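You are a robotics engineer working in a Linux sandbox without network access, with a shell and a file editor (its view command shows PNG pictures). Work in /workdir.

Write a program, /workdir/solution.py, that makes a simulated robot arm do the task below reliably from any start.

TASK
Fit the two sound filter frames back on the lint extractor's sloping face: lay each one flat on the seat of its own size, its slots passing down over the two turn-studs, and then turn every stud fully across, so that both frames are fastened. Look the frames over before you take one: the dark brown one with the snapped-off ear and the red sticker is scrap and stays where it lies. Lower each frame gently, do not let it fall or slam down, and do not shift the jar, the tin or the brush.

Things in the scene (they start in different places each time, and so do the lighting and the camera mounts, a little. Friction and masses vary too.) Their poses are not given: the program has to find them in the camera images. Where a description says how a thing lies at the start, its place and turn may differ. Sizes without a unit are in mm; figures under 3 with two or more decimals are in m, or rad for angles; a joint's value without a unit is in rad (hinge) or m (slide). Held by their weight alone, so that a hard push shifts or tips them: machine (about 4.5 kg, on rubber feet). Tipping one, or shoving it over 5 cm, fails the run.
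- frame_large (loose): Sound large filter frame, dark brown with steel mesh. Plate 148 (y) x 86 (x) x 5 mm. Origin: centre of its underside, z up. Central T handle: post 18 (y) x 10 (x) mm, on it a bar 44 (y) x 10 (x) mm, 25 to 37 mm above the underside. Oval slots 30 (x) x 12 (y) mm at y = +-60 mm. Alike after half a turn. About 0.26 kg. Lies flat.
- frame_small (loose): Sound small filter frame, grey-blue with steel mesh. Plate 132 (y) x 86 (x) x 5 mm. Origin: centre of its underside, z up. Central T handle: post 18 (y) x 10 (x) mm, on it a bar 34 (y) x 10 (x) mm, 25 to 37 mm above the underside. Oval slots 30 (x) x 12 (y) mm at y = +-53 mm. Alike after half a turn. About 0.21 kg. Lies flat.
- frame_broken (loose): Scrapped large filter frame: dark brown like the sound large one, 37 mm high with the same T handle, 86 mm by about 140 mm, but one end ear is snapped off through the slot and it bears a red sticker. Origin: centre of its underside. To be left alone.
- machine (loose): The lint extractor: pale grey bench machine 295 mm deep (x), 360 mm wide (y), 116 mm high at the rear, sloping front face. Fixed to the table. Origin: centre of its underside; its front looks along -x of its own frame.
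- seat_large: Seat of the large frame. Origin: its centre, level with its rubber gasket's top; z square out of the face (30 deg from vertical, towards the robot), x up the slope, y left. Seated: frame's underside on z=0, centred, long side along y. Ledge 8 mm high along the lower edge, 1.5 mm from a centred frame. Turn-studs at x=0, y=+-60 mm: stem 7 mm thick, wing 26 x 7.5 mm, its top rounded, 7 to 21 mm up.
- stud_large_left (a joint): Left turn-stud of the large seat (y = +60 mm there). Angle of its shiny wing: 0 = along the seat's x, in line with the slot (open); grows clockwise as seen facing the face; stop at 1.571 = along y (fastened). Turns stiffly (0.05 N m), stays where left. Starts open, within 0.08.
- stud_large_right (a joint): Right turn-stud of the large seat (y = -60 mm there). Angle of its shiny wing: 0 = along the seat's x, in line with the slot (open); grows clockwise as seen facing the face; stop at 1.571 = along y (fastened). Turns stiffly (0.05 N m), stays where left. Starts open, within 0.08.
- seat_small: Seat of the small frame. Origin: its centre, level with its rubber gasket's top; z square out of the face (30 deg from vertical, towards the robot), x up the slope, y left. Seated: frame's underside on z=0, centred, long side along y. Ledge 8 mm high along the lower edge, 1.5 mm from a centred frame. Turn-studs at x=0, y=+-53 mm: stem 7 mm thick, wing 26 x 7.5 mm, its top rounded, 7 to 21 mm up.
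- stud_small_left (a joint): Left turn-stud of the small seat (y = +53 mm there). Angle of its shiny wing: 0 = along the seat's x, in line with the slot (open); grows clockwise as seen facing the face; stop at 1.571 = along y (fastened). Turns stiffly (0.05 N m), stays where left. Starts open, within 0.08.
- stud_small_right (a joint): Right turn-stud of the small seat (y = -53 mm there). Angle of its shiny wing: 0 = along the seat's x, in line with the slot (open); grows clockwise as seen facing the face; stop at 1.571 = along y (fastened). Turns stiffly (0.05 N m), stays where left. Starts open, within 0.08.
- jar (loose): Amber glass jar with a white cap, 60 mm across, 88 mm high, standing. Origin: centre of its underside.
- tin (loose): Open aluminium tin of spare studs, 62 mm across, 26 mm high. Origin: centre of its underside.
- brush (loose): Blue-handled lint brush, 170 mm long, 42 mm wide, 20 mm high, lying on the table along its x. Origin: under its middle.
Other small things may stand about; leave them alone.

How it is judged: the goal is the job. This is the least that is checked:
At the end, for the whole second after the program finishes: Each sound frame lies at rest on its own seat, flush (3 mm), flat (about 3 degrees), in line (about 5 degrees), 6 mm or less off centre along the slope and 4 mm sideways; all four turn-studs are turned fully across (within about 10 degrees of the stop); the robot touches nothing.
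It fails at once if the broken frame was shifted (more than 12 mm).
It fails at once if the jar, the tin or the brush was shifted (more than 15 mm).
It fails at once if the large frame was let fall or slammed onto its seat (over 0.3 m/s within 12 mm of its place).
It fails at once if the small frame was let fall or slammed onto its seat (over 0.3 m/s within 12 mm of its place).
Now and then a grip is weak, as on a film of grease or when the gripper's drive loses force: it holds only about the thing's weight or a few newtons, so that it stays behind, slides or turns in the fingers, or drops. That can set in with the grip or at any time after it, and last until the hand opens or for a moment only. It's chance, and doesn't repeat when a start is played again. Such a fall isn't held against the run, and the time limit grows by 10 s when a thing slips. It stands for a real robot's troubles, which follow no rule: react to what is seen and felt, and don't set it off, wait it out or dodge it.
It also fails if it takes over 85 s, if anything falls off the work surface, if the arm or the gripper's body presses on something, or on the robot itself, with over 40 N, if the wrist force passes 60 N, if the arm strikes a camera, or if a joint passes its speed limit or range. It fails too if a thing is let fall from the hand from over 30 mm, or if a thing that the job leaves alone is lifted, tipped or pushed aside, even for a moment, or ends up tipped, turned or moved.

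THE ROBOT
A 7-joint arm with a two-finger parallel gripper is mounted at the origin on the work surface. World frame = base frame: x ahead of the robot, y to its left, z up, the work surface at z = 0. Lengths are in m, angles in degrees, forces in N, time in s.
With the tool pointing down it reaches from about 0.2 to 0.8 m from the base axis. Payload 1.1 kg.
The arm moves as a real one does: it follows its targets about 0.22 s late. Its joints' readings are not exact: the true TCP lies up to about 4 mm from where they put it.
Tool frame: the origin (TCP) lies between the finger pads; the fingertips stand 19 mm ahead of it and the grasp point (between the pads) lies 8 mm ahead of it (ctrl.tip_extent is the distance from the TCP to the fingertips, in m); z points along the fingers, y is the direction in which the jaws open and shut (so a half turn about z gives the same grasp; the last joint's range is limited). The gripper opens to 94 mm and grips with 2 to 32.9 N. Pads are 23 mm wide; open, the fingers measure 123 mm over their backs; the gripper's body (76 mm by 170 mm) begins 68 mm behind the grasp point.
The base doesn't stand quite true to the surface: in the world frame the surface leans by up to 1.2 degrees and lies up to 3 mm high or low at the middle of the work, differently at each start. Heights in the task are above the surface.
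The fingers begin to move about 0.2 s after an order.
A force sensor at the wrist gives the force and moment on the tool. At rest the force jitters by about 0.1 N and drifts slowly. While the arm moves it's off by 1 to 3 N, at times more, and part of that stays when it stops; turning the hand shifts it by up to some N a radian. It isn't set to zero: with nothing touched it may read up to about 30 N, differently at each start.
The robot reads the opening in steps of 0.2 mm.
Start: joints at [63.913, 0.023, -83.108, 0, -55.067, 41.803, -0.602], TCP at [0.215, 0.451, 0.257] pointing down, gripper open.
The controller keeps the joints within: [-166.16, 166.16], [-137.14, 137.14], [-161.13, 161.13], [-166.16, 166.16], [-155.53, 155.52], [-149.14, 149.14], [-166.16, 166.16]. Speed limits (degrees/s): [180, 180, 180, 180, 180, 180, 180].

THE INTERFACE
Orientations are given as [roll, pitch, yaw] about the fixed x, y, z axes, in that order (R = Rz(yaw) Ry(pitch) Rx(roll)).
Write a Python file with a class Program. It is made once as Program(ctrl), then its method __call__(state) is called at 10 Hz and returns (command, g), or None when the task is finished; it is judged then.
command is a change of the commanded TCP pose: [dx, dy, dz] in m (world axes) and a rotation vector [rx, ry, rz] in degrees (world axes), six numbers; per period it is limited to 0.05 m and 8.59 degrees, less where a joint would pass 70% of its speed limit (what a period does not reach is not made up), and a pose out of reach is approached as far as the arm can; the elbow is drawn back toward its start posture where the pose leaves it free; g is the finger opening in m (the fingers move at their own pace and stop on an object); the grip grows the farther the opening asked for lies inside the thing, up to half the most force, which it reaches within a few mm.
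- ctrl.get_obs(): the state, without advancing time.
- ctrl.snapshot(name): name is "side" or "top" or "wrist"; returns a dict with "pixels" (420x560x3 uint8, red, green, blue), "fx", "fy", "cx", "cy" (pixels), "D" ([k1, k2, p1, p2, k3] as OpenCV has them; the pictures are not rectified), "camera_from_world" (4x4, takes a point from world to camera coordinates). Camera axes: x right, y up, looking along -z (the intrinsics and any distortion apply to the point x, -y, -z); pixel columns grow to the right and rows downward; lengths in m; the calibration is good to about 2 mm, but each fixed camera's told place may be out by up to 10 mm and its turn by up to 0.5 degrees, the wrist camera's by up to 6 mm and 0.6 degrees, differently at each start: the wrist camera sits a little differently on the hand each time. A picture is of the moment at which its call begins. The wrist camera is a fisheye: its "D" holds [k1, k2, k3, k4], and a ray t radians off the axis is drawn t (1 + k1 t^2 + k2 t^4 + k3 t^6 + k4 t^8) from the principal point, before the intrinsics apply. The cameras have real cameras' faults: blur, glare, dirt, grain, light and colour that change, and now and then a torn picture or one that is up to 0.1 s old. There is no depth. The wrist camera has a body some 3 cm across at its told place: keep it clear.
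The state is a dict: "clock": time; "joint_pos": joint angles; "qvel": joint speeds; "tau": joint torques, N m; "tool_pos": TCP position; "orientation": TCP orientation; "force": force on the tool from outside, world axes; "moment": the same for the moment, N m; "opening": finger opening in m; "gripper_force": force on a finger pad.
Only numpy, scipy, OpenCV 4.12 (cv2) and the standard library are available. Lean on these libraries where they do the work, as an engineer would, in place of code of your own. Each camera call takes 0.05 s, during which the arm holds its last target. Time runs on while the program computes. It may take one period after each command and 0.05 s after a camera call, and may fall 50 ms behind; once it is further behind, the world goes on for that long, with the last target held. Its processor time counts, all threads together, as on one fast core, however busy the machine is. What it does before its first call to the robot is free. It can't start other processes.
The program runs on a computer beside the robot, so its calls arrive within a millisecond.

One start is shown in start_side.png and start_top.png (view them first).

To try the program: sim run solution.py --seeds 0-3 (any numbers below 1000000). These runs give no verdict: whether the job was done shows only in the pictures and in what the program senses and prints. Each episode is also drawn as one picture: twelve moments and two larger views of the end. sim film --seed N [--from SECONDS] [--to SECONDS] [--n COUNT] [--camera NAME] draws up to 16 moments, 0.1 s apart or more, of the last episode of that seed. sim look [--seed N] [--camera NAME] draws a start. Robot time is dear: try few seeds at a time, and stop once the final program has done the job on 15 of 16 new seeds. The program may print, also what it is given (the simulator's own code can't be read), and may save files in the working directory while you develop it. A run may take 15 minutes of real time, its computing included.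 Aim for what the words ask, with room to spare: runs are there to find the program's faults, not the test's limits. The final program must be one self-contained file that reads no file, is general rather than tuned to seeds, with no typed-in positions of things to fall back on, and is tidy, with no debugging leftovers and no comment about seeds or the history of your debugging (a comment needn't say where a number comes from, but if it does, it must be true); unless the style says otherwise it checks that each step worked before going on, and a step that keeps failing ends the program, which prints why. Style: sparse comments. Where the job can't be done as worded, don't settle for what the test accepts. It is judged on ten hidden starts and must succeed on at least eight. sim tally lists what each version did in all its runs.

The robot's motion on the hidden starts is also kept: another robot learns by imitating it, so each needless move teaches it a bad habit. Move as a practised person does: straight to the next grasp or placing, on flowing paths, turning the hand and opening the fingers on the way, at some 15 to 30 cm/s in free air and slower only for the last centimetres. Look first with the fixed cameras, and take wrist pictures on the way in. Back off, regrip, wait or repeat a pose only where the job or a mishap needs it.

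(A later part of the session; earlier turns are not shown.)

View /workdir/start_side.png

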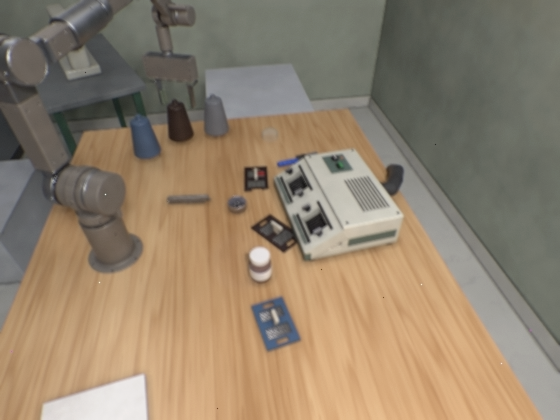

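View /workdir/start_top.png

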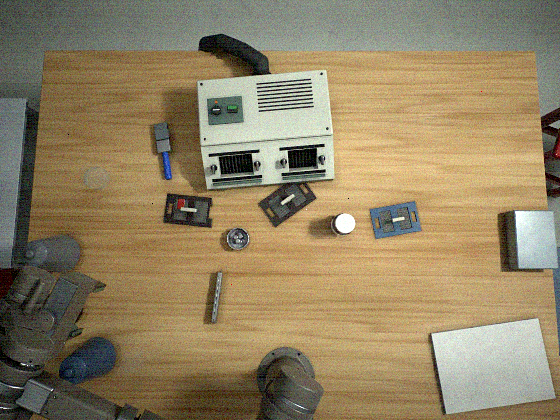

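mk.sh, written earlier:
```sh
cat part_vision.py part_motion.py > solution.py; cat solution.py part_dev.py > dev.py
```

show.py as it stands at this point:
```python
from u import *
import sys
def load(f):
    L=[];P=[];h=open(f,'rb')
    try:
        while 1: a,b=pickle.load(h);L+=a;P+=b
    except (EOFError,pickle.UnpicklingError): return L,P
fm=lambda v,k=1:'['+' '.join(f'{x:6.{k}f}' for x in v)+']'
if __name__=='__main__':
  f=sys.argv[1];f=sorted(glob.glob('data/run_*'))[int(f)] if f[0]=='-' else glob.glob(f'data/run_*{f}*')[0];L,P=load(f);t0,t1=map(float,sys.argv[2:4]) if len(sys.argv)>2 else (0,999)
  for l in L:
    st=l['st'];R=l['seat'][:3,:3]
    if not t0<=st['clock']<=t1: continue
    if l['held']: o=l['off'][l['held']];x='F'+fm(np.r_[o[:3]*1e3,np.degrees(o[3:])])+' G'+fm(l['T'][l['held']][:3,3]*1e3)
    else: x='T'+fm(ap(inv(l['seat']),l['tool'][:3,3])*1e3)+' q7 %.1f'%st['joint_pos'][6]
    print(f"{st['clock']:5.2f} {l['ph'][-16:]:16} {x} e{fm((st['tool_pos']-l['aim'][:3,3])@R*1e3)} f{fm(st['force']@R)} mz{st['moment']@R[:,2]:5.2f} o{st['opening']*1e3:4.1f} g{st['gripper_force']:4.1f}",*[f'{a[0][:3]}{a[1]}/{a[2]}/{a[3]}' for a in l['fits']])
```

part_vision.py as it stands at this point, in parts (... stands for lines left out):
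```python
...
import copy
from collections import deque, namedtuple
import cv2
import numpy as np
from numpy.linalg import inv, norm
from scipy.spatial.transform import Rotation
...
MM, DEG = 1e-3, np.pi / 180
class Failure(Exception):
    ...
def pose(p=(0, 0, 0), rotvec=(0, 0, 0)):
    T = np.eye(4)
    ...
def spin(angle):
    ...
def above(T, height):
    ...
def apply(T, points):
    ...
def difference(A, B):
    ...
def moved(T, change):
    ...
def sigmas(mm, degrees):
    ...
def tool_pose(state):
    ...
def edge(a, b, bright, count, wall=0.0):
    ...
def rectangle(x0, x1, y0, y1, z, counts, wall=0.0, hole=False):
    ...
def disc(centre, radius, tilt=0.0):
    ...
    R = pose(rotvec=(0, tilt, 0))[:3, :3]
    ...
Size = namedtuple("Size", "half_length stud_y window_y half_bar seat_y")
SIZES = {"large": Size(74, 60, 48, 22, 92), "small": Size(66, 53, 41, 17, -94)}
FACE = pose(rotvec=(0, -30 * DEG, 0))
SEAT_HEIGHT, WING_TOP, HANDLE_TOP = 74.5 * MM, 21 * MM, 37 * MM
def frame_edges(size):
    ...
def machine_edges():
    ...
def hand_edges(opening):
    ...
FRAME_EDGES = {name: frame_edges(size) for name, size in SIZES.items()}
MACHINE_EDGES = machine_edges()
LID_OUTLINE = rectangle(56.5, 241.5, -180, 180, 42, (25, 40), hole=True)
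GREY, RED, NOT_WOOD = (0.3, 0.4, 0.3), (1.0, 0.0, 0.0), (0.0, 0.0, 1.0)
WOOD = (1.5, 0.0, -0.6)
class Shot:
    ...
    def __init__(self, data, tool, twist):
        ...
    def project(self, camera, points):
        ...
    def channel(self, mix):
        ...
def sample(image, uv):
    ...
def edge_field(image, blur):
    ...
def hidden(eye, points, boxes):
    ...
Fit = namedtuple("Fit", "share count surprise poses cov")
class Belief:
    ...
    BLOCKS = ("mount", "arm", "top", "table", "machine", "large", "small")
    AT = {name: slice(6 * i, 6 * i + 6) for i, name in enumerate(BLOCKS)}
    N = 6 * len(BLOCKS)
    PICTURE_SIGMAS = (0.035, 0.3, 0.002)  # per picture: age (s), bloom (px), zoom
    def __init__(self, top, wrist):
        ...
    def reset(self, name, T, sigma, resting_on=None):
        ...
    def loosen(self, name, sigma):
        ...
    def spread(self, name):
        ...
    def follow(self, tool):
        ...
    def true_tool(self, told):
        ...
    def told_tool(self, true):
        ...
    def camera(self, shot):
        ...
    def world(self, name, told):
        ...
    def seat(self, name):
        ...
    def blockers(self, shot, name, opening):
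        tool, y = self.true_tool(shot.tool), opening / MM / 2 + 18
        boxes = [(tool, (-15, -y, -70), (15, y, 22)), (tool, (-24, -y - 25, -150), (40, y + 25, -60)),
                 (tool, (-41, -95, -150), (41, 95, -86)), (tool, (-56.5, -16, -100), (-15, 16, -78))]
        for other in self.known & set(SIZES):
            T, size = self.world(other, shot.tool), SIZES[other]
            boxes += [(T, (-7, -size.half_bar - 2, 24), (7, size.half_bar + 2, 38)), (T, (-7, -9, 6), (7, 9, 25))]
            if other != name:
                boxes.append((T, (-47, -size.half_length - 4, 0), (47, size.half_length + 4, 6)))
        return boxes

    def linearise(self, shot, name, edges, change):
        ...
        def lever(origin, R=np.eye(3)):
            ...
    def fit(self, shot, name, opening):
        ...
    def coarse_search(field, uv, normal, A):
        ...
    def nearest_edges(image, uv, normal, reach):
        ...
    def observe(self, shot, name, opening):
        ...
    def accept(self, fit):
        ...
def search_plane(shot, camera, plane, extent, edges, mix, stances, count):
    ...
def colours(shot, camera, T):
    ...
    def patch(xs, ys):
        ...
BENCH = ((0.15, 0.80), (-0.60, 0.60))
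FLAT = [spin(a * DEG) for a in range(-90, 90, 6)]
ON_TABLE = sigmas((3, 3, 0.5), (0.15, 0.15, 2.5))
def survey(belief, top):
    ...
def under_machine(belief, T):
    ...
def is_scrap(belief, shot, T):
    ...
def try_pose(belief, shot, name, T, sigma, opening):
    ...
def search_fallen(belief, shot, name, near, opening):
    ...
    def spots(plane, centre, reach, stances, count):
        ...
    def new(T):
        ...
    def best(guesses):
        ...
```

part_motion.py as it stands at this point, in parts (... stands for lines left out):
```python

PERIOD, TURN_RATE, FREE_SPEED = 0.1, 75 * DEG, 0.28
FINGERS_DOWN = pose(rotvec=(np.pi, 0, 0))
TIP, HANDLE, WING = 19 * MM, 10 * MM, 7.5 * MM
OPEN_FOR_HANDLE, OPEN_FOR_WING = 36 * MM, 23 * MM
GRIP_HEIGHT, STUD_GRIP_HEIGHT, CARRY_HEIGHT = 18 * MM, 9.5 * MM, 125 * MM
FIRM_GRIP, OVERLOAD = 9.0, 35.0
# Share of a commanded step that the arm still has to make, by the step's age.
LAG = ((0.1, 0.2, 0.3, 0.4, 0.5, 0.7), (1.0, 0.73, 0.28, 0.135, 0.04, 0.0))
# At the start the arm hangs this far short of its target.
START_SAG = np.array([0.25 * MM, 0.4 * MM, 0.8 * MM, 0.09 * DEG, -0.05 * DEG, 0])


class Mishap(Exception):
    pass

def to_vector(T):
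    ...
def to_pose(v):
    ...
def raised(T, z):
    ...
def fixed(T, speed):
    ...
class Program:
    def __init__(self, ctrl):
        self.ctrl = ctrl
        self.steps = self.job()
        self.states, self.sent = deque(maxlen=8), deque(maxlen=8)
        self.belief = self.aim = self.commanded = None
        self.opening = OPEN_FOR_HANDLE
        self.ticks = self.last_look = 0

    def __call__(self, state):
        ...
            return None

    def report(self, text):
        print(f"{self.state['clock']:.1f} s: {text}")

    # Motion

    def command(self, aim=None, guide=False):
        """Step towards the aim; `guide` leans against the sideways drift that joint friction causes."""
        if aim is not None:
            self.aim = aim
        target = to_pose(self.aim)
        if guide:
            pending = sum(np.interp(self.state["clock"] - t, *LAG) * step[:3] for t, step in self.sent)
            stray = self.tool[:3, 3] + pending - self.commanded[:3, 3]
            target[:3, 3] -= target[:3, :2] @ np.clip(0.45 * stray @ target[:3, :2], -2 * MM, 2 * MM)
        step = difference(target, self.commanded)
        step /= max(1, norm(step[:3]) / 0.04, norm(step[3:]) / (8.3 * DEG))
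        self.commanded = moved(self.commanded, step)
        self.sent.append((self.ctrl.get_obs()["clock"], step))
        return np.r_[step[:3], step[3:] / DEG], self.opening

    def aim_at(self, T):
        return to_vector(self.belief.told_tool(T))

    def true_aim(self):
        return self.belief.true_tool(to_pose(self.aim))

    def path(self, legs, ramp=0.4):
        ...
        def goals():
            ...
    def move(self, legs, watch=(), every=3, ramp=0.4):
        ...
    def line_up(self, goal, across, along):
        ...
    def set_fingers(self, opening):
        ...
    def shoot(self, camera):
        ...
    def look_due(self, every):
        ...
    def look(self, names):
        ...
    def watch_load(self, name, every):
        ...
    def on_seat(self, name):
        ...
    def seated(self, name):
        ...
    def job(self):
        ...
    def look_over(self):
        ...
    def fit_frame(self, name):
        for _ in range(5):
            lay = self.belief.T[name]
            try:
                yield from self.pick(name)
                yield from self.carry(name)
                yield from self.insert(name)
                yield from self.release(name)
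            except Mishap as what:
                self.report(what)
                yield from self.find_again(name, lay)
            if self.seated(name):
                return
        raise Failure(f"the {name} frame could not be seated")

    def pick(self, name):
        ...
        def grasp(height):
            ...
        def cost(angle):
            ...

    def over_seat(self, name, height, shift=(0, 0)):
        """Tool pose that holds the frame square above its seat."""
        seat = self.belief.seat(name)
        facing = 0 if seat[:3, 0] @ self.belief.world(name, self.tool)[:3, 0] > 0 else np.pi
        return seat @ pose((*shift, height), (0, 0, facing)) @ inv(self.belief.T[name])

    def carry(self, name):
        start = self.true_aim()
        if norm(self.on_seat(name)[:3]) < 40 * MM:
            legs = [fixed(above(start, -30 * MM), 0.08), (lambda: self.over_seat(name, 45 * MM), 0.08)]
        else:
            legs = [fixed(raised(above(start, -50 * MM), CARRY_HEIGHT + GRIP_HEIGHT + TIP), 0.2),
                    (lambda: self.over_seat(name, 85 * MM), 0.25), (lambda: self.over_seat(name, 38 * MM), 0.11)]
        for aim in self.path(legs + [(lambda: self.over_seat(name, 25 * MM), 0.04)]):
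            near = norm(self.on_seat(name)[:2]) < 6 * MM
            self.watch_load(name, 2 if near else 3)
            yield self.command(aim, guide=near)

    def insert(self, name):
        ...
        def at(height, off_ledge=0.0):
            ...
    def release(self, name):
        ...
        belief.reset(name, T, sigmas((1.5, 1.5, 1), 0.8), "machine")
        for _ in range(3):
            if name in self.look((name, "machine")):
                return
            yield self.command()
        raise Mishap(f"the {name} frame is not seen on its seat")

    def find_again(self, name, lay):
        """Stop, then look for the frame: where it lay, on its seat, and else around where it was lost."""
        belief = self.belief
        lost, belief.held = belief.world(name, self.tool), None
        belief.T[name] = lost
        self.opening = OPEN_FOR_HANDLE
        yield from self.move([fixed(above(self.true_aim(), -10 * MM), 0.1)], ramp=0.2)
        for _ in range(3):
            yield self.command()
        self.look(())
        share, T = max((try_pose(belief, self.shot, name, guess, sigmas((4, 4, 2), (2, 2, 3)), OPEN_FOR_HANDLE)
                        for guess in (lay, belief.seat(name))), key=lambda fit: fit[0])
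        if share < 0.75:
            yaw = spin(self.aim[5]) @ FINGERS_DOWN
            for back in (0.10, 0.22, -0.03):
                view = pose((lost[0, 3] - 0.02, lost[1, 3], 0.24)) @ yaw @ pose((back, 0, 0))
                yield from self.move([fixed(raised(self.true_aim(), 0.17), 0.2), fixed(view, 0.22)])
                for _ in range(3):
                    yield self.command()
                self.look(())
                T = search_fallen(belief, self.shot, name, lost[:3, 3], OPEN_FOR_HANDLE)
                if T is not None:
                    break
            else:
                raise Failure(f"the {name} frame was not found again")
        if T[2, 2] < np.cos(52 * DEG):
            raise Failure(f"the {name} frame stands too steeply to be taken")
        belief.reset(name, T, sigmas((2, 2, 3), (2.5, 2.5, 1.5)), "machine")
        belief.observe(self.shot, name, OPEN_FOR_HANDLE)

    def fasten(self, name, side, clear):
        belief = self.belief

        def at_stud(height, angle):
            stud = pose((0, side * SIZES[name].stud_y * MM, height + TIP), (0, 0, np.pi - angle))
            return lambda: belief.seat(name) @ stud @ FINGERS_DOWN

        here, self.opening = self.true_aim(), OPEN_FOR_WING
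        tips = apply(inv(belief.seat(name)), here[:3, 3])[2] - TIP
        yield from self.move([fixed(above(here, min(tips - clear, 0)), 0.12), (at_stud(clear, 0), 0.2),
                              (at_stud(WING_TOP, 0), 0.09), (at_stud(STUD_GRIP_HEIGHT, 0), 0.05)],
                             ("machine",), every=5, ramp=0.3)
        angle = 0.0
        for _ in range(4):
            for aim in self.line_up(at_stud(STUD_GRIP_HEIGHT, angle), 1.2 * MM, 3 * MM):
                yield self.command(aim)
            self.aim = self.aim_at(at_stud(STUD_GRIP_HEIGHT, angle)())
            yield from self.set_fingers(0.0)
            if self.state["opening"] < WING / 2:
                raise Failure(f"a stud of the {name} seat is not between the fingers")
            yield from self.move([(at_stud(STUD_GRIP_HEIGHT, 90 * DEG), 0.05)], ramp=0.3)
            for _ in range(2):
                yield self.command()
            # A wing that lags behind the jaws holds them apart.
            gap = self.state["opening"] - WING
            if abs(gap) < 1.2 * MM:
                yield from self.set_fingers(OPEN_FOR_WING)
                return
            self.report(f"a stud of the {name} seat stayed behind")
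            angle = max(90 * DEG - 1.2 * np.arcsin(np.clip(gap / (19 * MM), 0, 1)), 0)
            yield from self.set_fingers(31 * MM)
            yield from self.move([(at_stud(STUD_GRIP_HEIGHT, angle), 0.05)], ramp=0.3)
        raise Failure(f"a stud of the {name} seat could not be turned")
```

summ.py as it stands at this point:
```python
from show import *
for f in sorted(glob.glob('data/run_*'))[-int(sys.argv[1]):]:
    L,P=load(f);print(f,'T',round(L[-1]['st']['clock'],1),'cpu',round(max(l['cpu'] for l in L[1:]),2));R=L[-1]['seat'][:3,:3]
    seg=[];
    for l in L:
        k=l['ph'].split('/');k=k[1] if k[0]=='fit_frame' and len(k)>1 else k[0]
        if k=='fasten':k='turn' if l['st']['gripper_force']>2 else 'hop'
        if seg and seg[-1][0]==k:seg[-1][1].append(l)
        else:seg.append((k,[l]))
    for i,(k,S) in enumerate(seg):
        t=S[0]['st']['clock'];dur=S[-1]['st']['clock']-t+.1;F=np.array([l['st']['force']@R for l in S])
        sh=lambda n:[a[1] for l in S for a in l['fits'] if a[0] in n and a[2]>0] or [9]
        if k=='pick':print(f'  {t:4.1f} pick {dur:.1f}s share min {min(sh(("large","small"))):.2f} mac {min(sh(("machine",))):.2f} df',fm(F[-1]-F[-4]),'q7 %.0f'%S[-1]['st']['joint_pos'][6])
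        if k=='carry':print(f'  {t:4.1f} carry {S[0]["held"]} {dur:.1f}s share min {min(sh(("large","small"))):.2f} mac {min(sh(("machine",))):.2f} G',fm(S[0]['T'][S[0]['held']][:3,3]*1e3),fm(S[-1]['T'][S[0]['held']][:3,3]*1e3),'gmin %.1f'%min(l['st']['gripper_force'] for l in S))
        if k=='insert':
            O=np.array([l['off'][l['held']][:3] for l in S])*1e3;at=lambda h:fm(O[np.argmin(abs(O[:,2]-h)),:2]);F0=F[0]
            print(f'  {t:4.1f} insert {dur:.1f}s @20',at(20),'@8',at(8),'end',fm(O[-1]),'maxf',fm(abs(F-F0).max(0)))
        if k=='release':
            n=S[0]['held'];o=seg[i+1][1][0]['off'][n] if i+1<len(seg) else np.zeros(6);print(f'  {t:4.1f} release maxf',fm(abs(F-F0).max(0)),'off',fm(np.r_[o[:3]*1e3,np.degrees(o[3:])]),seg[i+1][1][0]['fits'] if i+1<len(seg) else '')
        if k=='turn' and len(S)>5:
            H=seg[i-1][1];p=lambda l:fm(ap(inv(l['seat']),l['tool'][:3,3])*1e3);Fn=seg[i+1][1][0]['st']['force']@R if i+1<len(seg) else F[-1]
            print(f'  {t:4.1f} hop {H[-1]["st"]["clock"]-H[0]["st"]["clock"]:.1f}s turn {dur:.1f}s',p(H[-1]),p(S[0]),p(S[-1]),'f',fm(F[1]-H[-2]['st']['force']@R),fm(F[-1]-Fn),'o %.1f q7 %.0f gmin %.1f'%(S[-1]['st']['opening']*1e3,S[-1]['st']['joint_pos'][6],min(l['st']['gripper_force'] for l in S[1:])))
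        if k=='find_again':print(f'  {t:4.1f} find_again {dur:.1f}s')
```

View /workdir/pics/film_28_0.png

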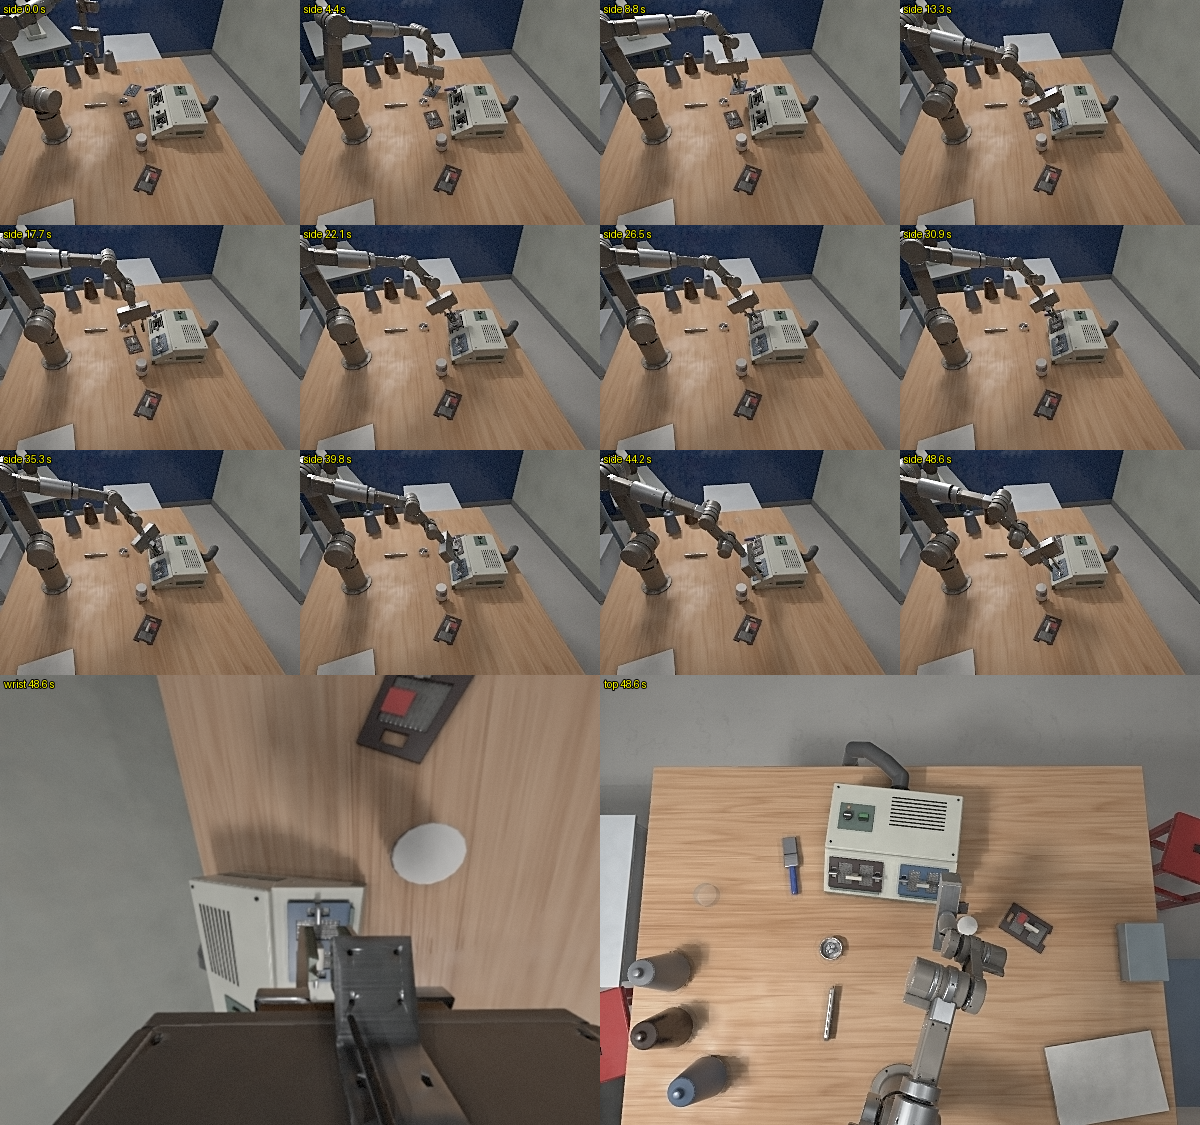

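```bash
cd /workdir; cat > vw.py <<'E'
from show import *
import part_vision as V
def restore(p):
    sh=V.Shot.__new__(V.Shot);sh.__dict__.update(p[2]);sh.pixels=sh.pixels.astype('f4');b=V.Belief.__new__(V.Belief);b.__dict__.update(p[3]);return sh,b
def tile(p,names,box=(190,90,410,290),k=3):
    sh,b=restore(p);im=zoom(p[2]['pixels'],*box,k)
    for n in names:
        f=b.fit(sh,n,p[4])
        if f.poses is None:continue
        b.T=f.poses;e=V.MACHINE_EDGES if n=='machine' else V.FRAME_EDGES[n];_,X,uv,nn,J=b.linearise(sh,n,e,np.zeros(b.N+3));seen=~V.hidden(b.camera(sh)[:3,3],X,b.blockers(sh,n,p[4]))
        off,cl=b.nearest_edges(cv2.GaussianBlur(sh.channel(V.GREY if n=='machine' else V.WOOD),(0,0),.7),uv,nn,1.5)
        for u,g in zip(uv[seen],(cl&(abs(off)<.8))[seen]):cv2.circle(im,tuple(np.round((u-box[:2]+.5)*k-.5).astype(int).clip(-9999,9999).tolist()),2,(0,255,0) if g else (0,0,255),-1)
        cv2.putText(im,f'{p[0]:.1f} {n} {f.share:.2f}',(5,20+20*names.index(n)),0,.6,(255,0,255),2)
    return im
if __name__=='__main__':
    I=[]
    for a in sys.argv[1:]:
        f,t,n=a.split(':');L,P=load(glob.glob(f'data/run_*{f}*')[0]);p=min(P[2:],key=lambda p:abs(p[0]-float(t)));I.append(tile(p,n.split(','),*(((0,0,560,420),1) if 'machine' in n else ())))
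    I=[cv2.resize(i,(660,600)) for i in I];I+=[0*I[0]]*(-len(I)%3);cv2.imwrite('m1.png',np.vstack([np.hstack(I[i:i+3]) for i in range(0,len(I),3)]))
E
python3 vw.py 15172:6.3:large 15172:8.1:large 15172:11:large 15172:21.3:small 15174:11:small 15171:9.6:large 15171:2:large,machine 15174:17.3:large,machine 15172:6.3:large,machine
```

View /workdir/m1.png

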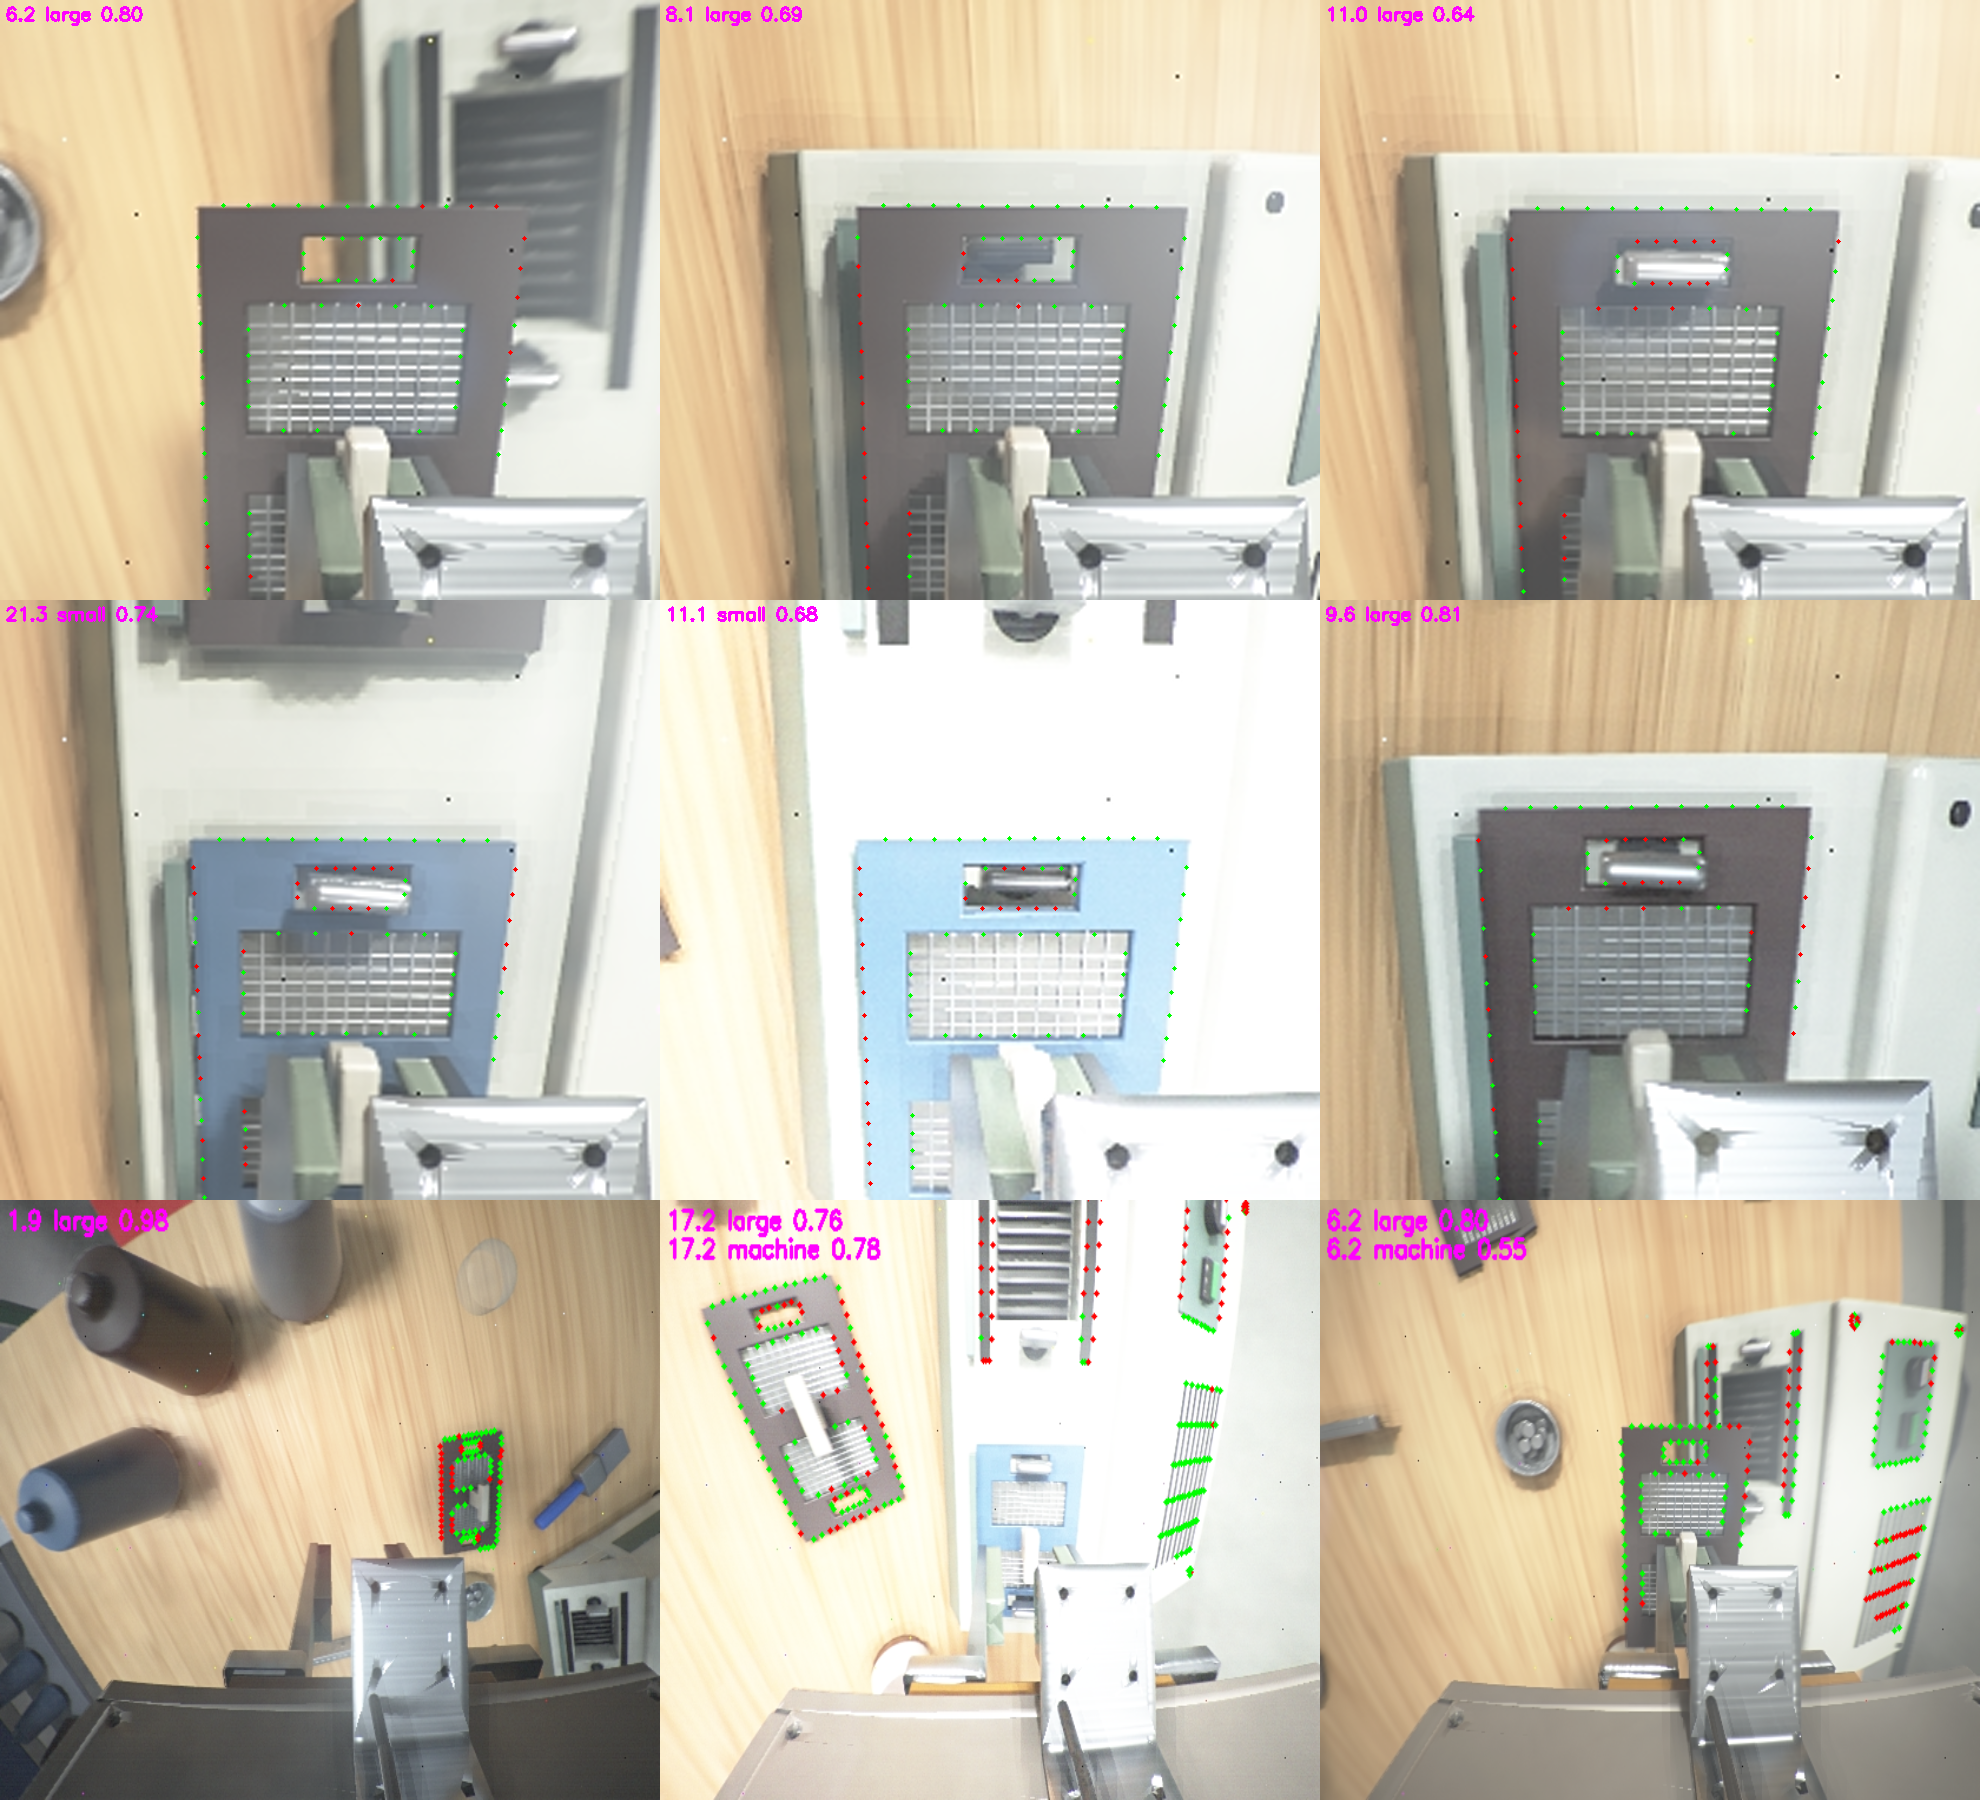

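```bash
cd /workdir; python3 - <<'E'
s=open('part_vision.py').read()
s=s.replace('''        return boxes
''','''        if name in SIZES and "machine" in self.known:
            seat, y = self.seat(name), SIZES[name].stud_y
            boxes += [(seat, (-50, -y - 12, -1), (-40, y + 12, 8)),
                      *((seat, (-14, side - 7, -1), (14, side + 7, 21)) for side in (-y, y))]
        return boxes
''')
open('part_vision.py','w').write(s)
s=open('part_motion.py').read()
a=s.index('    def command(');b=s.index('    def aim_at')
s=s[:a]+'''    def command(self, aim=None):
        if aim is not None:
            self.aim = aim
        step = difference(to_pose(self.aim), self.commanded)
        step /= max(1, norm(step[:3]) / 0.04, norm(step[3:]) / (8.3 * DEG))
        self.commanded = moved(self.commanded, step)
        return np.r_[step[:3], step[3:] / DEG], self.opening

'''+s[b:]
a=s.index('# Share of a commanded');b=s.index('# At the start the arm')
s=s[:a]+s[b:]
s=s.replace("self.states, self.sent = deque(maxlen=8), deque(maxlen=8)","self.states = deque(maxlen=4)")
a=s.index('    def carry(');b=s.index('    def find_again')
s=s[:a]+'''    def place(self, name):
        """Carry the frame over and lower it until it rests; returns whether the seat was felt."""
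        start, axes, nudge = self.true_aim(), self.belief.seat(name)[:3, :3], np.zeros(2)

        def at(height, up_slope=0.0):
            return lambda: self.over_seat(name, height * MM, nudge + (up_slope * MM, 0))

        # Joints stick for a moment when they reverse, so the descent is unbroken and keeps heading up the slope.
        descent = [(at(29, 0.2), 0.05), (at(12, 1), 0.026), (at(3.5, 1), 0.022), (at(-4, 0.6), 0.006)]
        if norm(self.on_seat(name)[:3]) < 40 * MM:
            legs = [fixed(above(start, -30 * MM), 0.08), (at(48, -4), 0.08)]
        else:
            legs = [fixed(raised(above(start, -50 * MM), CARRY_HEIGHT + GRIP_HEIGHT + TIP), 0.2),
                    (at(82, -14), 0.25), (at(45, -4.5), 0.11)]
        for _ in range(4):
            free, felt = deque(maxlen=3), False
            for aim in self.path(legs + descent):
                offset = self.on_seat(name)
                height, near = offset[2], norm(offset[:2]) < 12 * MM
                if near and height > WING_TOP + 3 * MM:
                    free.append(self.state["force"])
                elif near and free:
                    push = (self.state["force"] - np.median(free, axis=0)) @ axes
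                    felt = push[2] > (2.5 if height < 2.5 * MM else 6)
                    if felt:
                        break
                self.watch_load(name, None if near and free and height < 12 * MM else 3)
                yield self.command(aim)
            self.aim = self.aim_at(above(self.belief.true_tool(self.tool), -0.7 * MM))
            if not felt or height < 3.5 * MM:
                return felt
            self.report(f"the {name} frame caught {height / MM:.0f} mm above its seat")
            nudge += (0.6 * MM, 0) if height < 11 * MM else MM * push[:2] / max(norm(push[:2]), 1.0)
            legs = [(at(27), 0.06), (at(45, -4), 0.06)]
        raise Failure(f"the {name} frame does not pass over its studs")

    def release(self, name, felt):
        belief = self.belief
        yield from self.set_fingers(OPEN_FOR_WING)
        T, belief.held = belief.world(name, self.tool), None
        belief.reset(name, T, sigmas((1.5, 1.5, 0.8), 0.6), "machine")
        for _ in range(3):
            if name in self.look((name, "machine")):
                return
            yield self.command()
        if not felt:
            raise Mishap(f"the {name} frame is neither felt nor seen on its seat")

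'''+s[b:]
s=s.replace('''                yield from self.carry(name)
                yield from self.insert(name)
                yield from self.release(name)
''','''                felt = yield from self.place(name)
                yield from self.release(name, felt)
''')
s=s.replace('''            yield from self.move([(at_stud(STUD_GRIP_HEIGHT, 90 * DEG), 0.05)], ramp=0.3)
            for _ in range(2):
                yield self.command()
''','''            for aim in chain(self.path([(at_stud(STUD_GRIP_HEIGHT, 90 * DEG), 0.05)], ramp=0.3), [None] * 2):
                last = last if aim is None else aim
                give = np.clip(0.05 * (self.state["force"] - free) @ normal, -1.5, 1.5) * MM
                yield self.command(last + np.r_[give * normal, 0, 0, 0])
''')
s=s.replace('''            for aim in chain(self.path([(at_stud(STUD_GRIP_HEIGHT, 90 * DEG), 0.05)], ramp=0.3), [None] * 2):
                last = last if aim is None else aim
''','''            turn = list(self.path([(at_stud(STUD_GRIP_HEIGHT, 90 * DEG), 0.05)], ramp=0.3))
            for aim in turn + turn[-1:] * 2:
''').replace("self.command(last + ","self.command(aim + ")
s=s.replace('''            self.aim = self.aim_at(at_stud(STUD_GRIP_HEIGHT, angle)())
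''','''            self.aim, free = self.aim_at(at_stud(STUD_GRIP_HEIGHT, angle)()), self.state["force"]
''')
s=s.replace("        angle = 0.0\n","        angle, normal = 0.0, belief.seat(name)[:3, 2]\n")
s=s.replace("if share < 0.75:","if share < 0.72:")
open('part_motion.py','w').write(s)
s=open('summ.py').read()
s=s.replace("        if k=='fasten'","        if k=='place':k='insert' if l['held'] and np.hypot(*l['off'][l['held']][:2])<.012 and l['off'][l['held']][2]<.032 else 'carry'\n        if k=='fasten'")
open('summ.py','w').write(s)
E
sh mk.sh; sim run dev.py --seeds 2-5 | grep -v drawn; python3 summ.py 4
```

```text
seed 2: ran (44.47 s, 0.72 s of it while the program computed)
  peaks (forces smoothed over 0.04 s; joint_speed as a share of its limit): {'wrist_N': 11.66, 'joint_speed': 0.42}
  printed:
    /workdir/data/run_215148_29291.pkl
    5.5 s: the large frame slipped out of the fingers
    43.2 s: both frames are seated and fastened
seed 3: ran (41.15 s, 0.75 s of it while the program computed)
  peaks (forces smoothed over 0.04 s; joint_speed as a share of its limit): {'wrist_N': 15.9, 'joint_speed': 0.53}
  printed:
    /workdir/data/run_215149_29295.pkl
    39.9 s: both frames are seated and fastened
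seed 4: ran (41.16 s, 0.76 s of it while the program computed)
  peaks (forces smoothed over 0.04 s; joint_speed as a share of its limit): {'wrist_N': 12.19, 'joint_speed': 0.42}
  printed:
    /workdir/data/run_215149_29299.pkl
    39.9 s: both frames are seated and fastened
seed 5: ran (40.11 s, 0.71 s of it while the program computed)
  peaks (forces smoothed over 0.04 s; joint_speed as a share of its limit): {'wrist_N': 14.43, 'joint_speed': 0.52}
  printed:
    /workdir/data/run_215149_29298.pkl
    38.8 s: both frames are seated and fastened
4 run
data/run_215148_29291.pkl T 43.2 cpu 0.07
   0.0 pick 4.8s share min 0.82 mac 0.84 df [   0.6    0.1    0.0] q7 -75
   4.8 carry large 0.7s share min 0.97 mac 9.00 G [  -1.4   -0.1   37.1] [  -1.3   -0.1   37.0] gmin 0.0
   5.5 find_again 0.6s
   6.1 pick 1.7s share min 0.38 mac 0.82 df [  -0.2    0.3   -0.0] q7 -74
   7.8 carry large 2.6s share min 0.70 mac 0.71 G [   0.0    0.2   37.0] [   0.1    0.1   36.6] gmin 16.3
  10.4 insert 1.8s @20 [   0.3    0.1] @8 [   1.0    0.0] end [   0.8   -0.0    0.1] maxf [   0.5    0.4    0.6]
  12.2 release maxf [   2.6    1.0    7.7] off [   1.3    0.3   -0.4   -0.0   -0.2    0.1] [('large', 0.87, 33, 2), ('machine', 0.88, 37, 0)]
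  12.5 pick 4.2s share min 0.87 mac 0.84 df [   0.1   -0.1    0.1] q7 -99
  16.7 carry small 3.3s share min 0.66 mac 0.96 G [  -0.0   -0.1   36.8] [   0.1   -0.0   36.5] gmin 16.4
  20.0 insert 1.9s @20 [   0.5   -0.0] @8 [   1.0   -0.4] end [   0.8   -0.6    0.1] maxf [   0.8    1.0    2.5]
  21.9 release maxf [   3.4    4.1   12.8] off [   1.1   -0.4   -0.0   -0.0   -0.2    0.0] [('small', 0.9, 36, 2), ('machine', 1.0, 104, 0)]
  25.1 hop 2.9s turn 2.1s [  -0.0 -239.5   29.0] [   0.0 -239.5   28.8] [   0.1 -238.3   28.8] f [  -4.0    4.7    5.3] [  -2.0    6.3    4.1] o 7.2 q7 72 gmin 16.5
  30.3 hop 2.9s turn 2.0s [  -0.0 -133.0   28.8] [  -0.1 -133.0   28.8] [   0.0 -132.9   28.8] f [  -1.2    2.1    2.7] [  -2.4    3.4    3.2] o 7.2 q7 93 gmin 16.4
  35.0 hop 2.6s turn 2.0s [  -0.1  -59.7   28.9] [  -0.1  -59.8   28.9] [   0.1  -59.7   28.8] f [  -0.9   -0.1    2.8] [  -4.0   -1.0    3.7] o 7.2 q7 108 gmin 16.4
  40.4 hop 3.2s turn 2.0s [   0.1   60.0   28.6] [   0.1   60.2   28.6] [   0.3   60.3   28.6] f [  -1.5    2.1    1.5] [  -0.7    2.6    0.8] o 7.2 q7 127 gmin 16.4
data/run_215149_29295.pkl T 39.9 cpu 0.03
   0.0 pick 5.2s share min 0.79 mac 0.79 df [   0.4   -0.2    0.4] q7 -103
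   5.2 carry small 2.4s share min 0.85 mac 0.76 G [   0.5    0.1   37.7] [   0.5    0.3   38.1] gmin 16.4
   7.7 insert 1.8s @20 [   0.6    0.8] @8 [   1.1   -0.0] end [   0.8   -0.1    1.1] maxf [   0.4    0.5    0.5]
   9.4 release maxf [   1.9    1.6    5.1] off [   1.3   -0.3   -0.5   -0.1   -0.1   -0.0] [('small', 0.92, 36, 1), ('machine', 1.0, 114, 1)]
   9.7 pick 3.0s share min 0.84 mac 0.80 df [   0.2   -0.0   -0.3] q7 -113
  12.7 carry large 3.6s share min 0.64 mac 0.91 G [  -0.6    0.1   37.2] [  -0.7    0.3   37.1] gmin 16.4
  16.4 insert 2.0s @20 [   0.2    2.3] @8 [   0.9    0.1] end [   0.7   -0.1   -0.5] maxf [   0.3    0.7    2.4]
  18.4 release maxf [   4.4    0.6   13.9] off [   1.2   -0.2    0.3    0.1   -0.3    0.1] [('large', 0.85, 44, 3), ('machine', 0.97, 36, 1)]
  21.7 hop 3.0s turn 2.0s [   0.0   60.0   28.8] [   0.2   59.7   28.8] [   0.4   59.9   28.8] f [  -1.0   -0.8    2.5] [  -3.6   -0.3    3.4] o 7.2 q7 111 gmin 16.3
  26.9 hop 3.1s turn 2.0s [  -0.0  -60.1   28.8] [  -0.0  -60.0   28.7] [   0.3  -59.8   28.7] f [  -0.3    0.2    1.8] [  -0.4    3.9    2.1] o 7.2 q7 86 gmin 16.3
  31.7 hop 2.8s turn 2.0s [  -0.1 -133.9   28.8] [  -0.1 -133.2   28.8] [   0.2 -132.9   28.8] f [  -2.5    1.5    3.3] [  -3.1    1.9    5.4] o 7.2 q7 70 gmin 16.4
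  37.0 hop 3.2s turn 2.0s [   0.6 -239.6   28.7] [   0.6 -239.4   28.6] [   0.4 -239.6   28.6] f [  -0.7    0.3    3.2] [  -8.6  -11.2    7.1] o 7.2 q7 52 gmin 16.3
data/run_215149_29298.pkl T 38.8 cpu 0.03
   0.0 pick 3.9s share min 0.99 mac 1.00 df [   0.6    0.1   -0.1] q7 -35
   3.9 carry small 3.9s share min 0.69 mac 0.91 G [   0.2    0.1   36.3] [   0.3    0.0   35.2] gmin 16.4
   7.7 insert 1.4s @20 [   0.7   -1.1] @8 [   1.1   -0.1] end [   0.9   -0.1    2.8] maxf [   0.5    1.3    0.4]
   9.2 release maxf [   1.0    2.2    4.9] off [   0.3   -0.1    1.5   -0.3    0.0    0.1] [('small', 1.0, 31, 4), ('machine', 0.96, 102, 1)]
   9.5 pick 2.8s share min 0.76 mac 0.61 df [   0.8    0.4   -0.1] q7 -72
  12.2 carry large 2.6s share min 0.75 mac 0.64 G [  -0.1   -0.0   37.4] [  -0.2   -0.0   37.3] gmin 16.4
  14.8 insert 1.7s @20 [   0.3   -0.0] @8 [   0.9   -0.0] end [   0.9   -0.1    0.7] maxf [   0.6    0.9    0.4]
  16.5 release maxf [   0.9    2.5    4.8] off [   0.5    0.2   -0.1   -0.1   -0.1   -0.2] [('large', 0.97, 33, 3), ('machine', 0.91, 32, 1)]
  19.9 hop 2.9s turn 2.0s [   0.3   59.6   28.7] [   0.3   60.3   28.7] [   0.2   60.2   28.7] f [  -1.1   -0.8    2.3] [  -1.9   -2.5    4.2] o 7.2 q7 124 gmin 16.5
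  25.6 hop 3.6s turn 2.0s [   0.6  -59.9   28.5] [   0.5  -59.6   28.5] [   0.3  -59.9   28.5] f [   0.5   -0.3   -0.8] [  -2.7   -0.8   -0.6] o 7.2 q7 102 gmin 16.4
  30.6 hop 2.9s turn 2.0s [  -0.2 -133.1   28.6] [  -0.2 -132.7   28.6] [   0.2 -132.4   28.6] f [  -0.3    0.4    0.8] [  -0.3    5.8    0.7] o 7.2 q7 87 gmin 16.5
  36.0 hop 3.3s turn 2.0s [   0.4 -239.3   28.6] [   0.4 -239.0   28.6] [   0.1 -239.2   28.6] f [  -1.6    0.0    1.9] [  -5.8  -10.5    5.2] o 7.2 q7 67 gmin 16.4
data/run_215149_29299.pkl T 39.9 cpu 0.03
   0.0 pick 3.9s share min 0.95 mac 1.00 df [  -0.0   -0.2   -0.4] q7 -32
   3.9 carry large 2.9s share min 0.81 mac 0.88 G [   0.3    0.4   36.6] [   0.2    0.3   36.1] gmin 16.4
   6.9 insert 1.8s @20 [   0.2   -0.2] @8 [   1.0   -0.1] end [   0.8   -0.0    0.2] maxf [   0.7    0.4    0.3]
   8.7 release maxf [   4.8    1.7   12.9] off [   1.2    0.3    0.2   -0.0   -0.2    0.1] [('large', 1.0, 32, 2), ('machine', 0.86, 32, 1)]
   9.0 pick 4.2s share min 1.00 mac 0.79 df [  -0.4    0.2   -0.0] q7 -116
  13.2 carry small 3.4s share min 0.72 mac 0.94 G [  -0.3    0.3   36.3] [   0.1    0.3   35.7] gmin 16.4
  16.6 insert 1.9s @20 [   0.6    1.4] @8 [   1.0   -0.1] end [   0.9   -0.1    0.6] maxf [   0.6    1.3    3.2]
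  18.5 release maxf [   2.3    1.9    6.1] off [   1.0    0.3   -0.2   -0.2   -0.1   -0.1] [('small', 0.97, 31, 1), ('machine', 1.0, 90, 1)]
  21.8 hop 3.0s turn 2.1s [  -0.2 -239.7   28.7] [  -0.1 -239.6   28.7] [   0.5 -237.8   28.6] f [  -3.5    1.6    4.7] [   0.6   10.5    1.2] o 7.2 q7 85 gmin 16.5
  27.0 hop 2.9s turn 2.0s [  -0.1 -132.5   28.9] [   0.0 -133.0   28.9] [   0.1 -133.0   28.9] f [  -0.7   -0.5    3.1] [  -3.6   -2.9    2.6] o 7.2 q7 106 gmin 16.3
  31.8 hop 2.8s turn 2.0s [  -0.0  -60.2   28.7] [  -0.1  -60.0   28.7] [   0.0  -59.9   28.7] f [  -1.1    0.6    2.2] [  -5.5   -1.8    1.7] o 7.2 q7 119 gmin 16.3
  37.1 hop 3.1s turn 2.0s [   0.1   60.0   28.7] [   0.1   60.0   28.7] [   0.4   60.1   28.6] f [  -0.8   -0.4    2.1] [  -3.9   -0.1    5.1] o 7.2 q7 135 gmin 16.4
```

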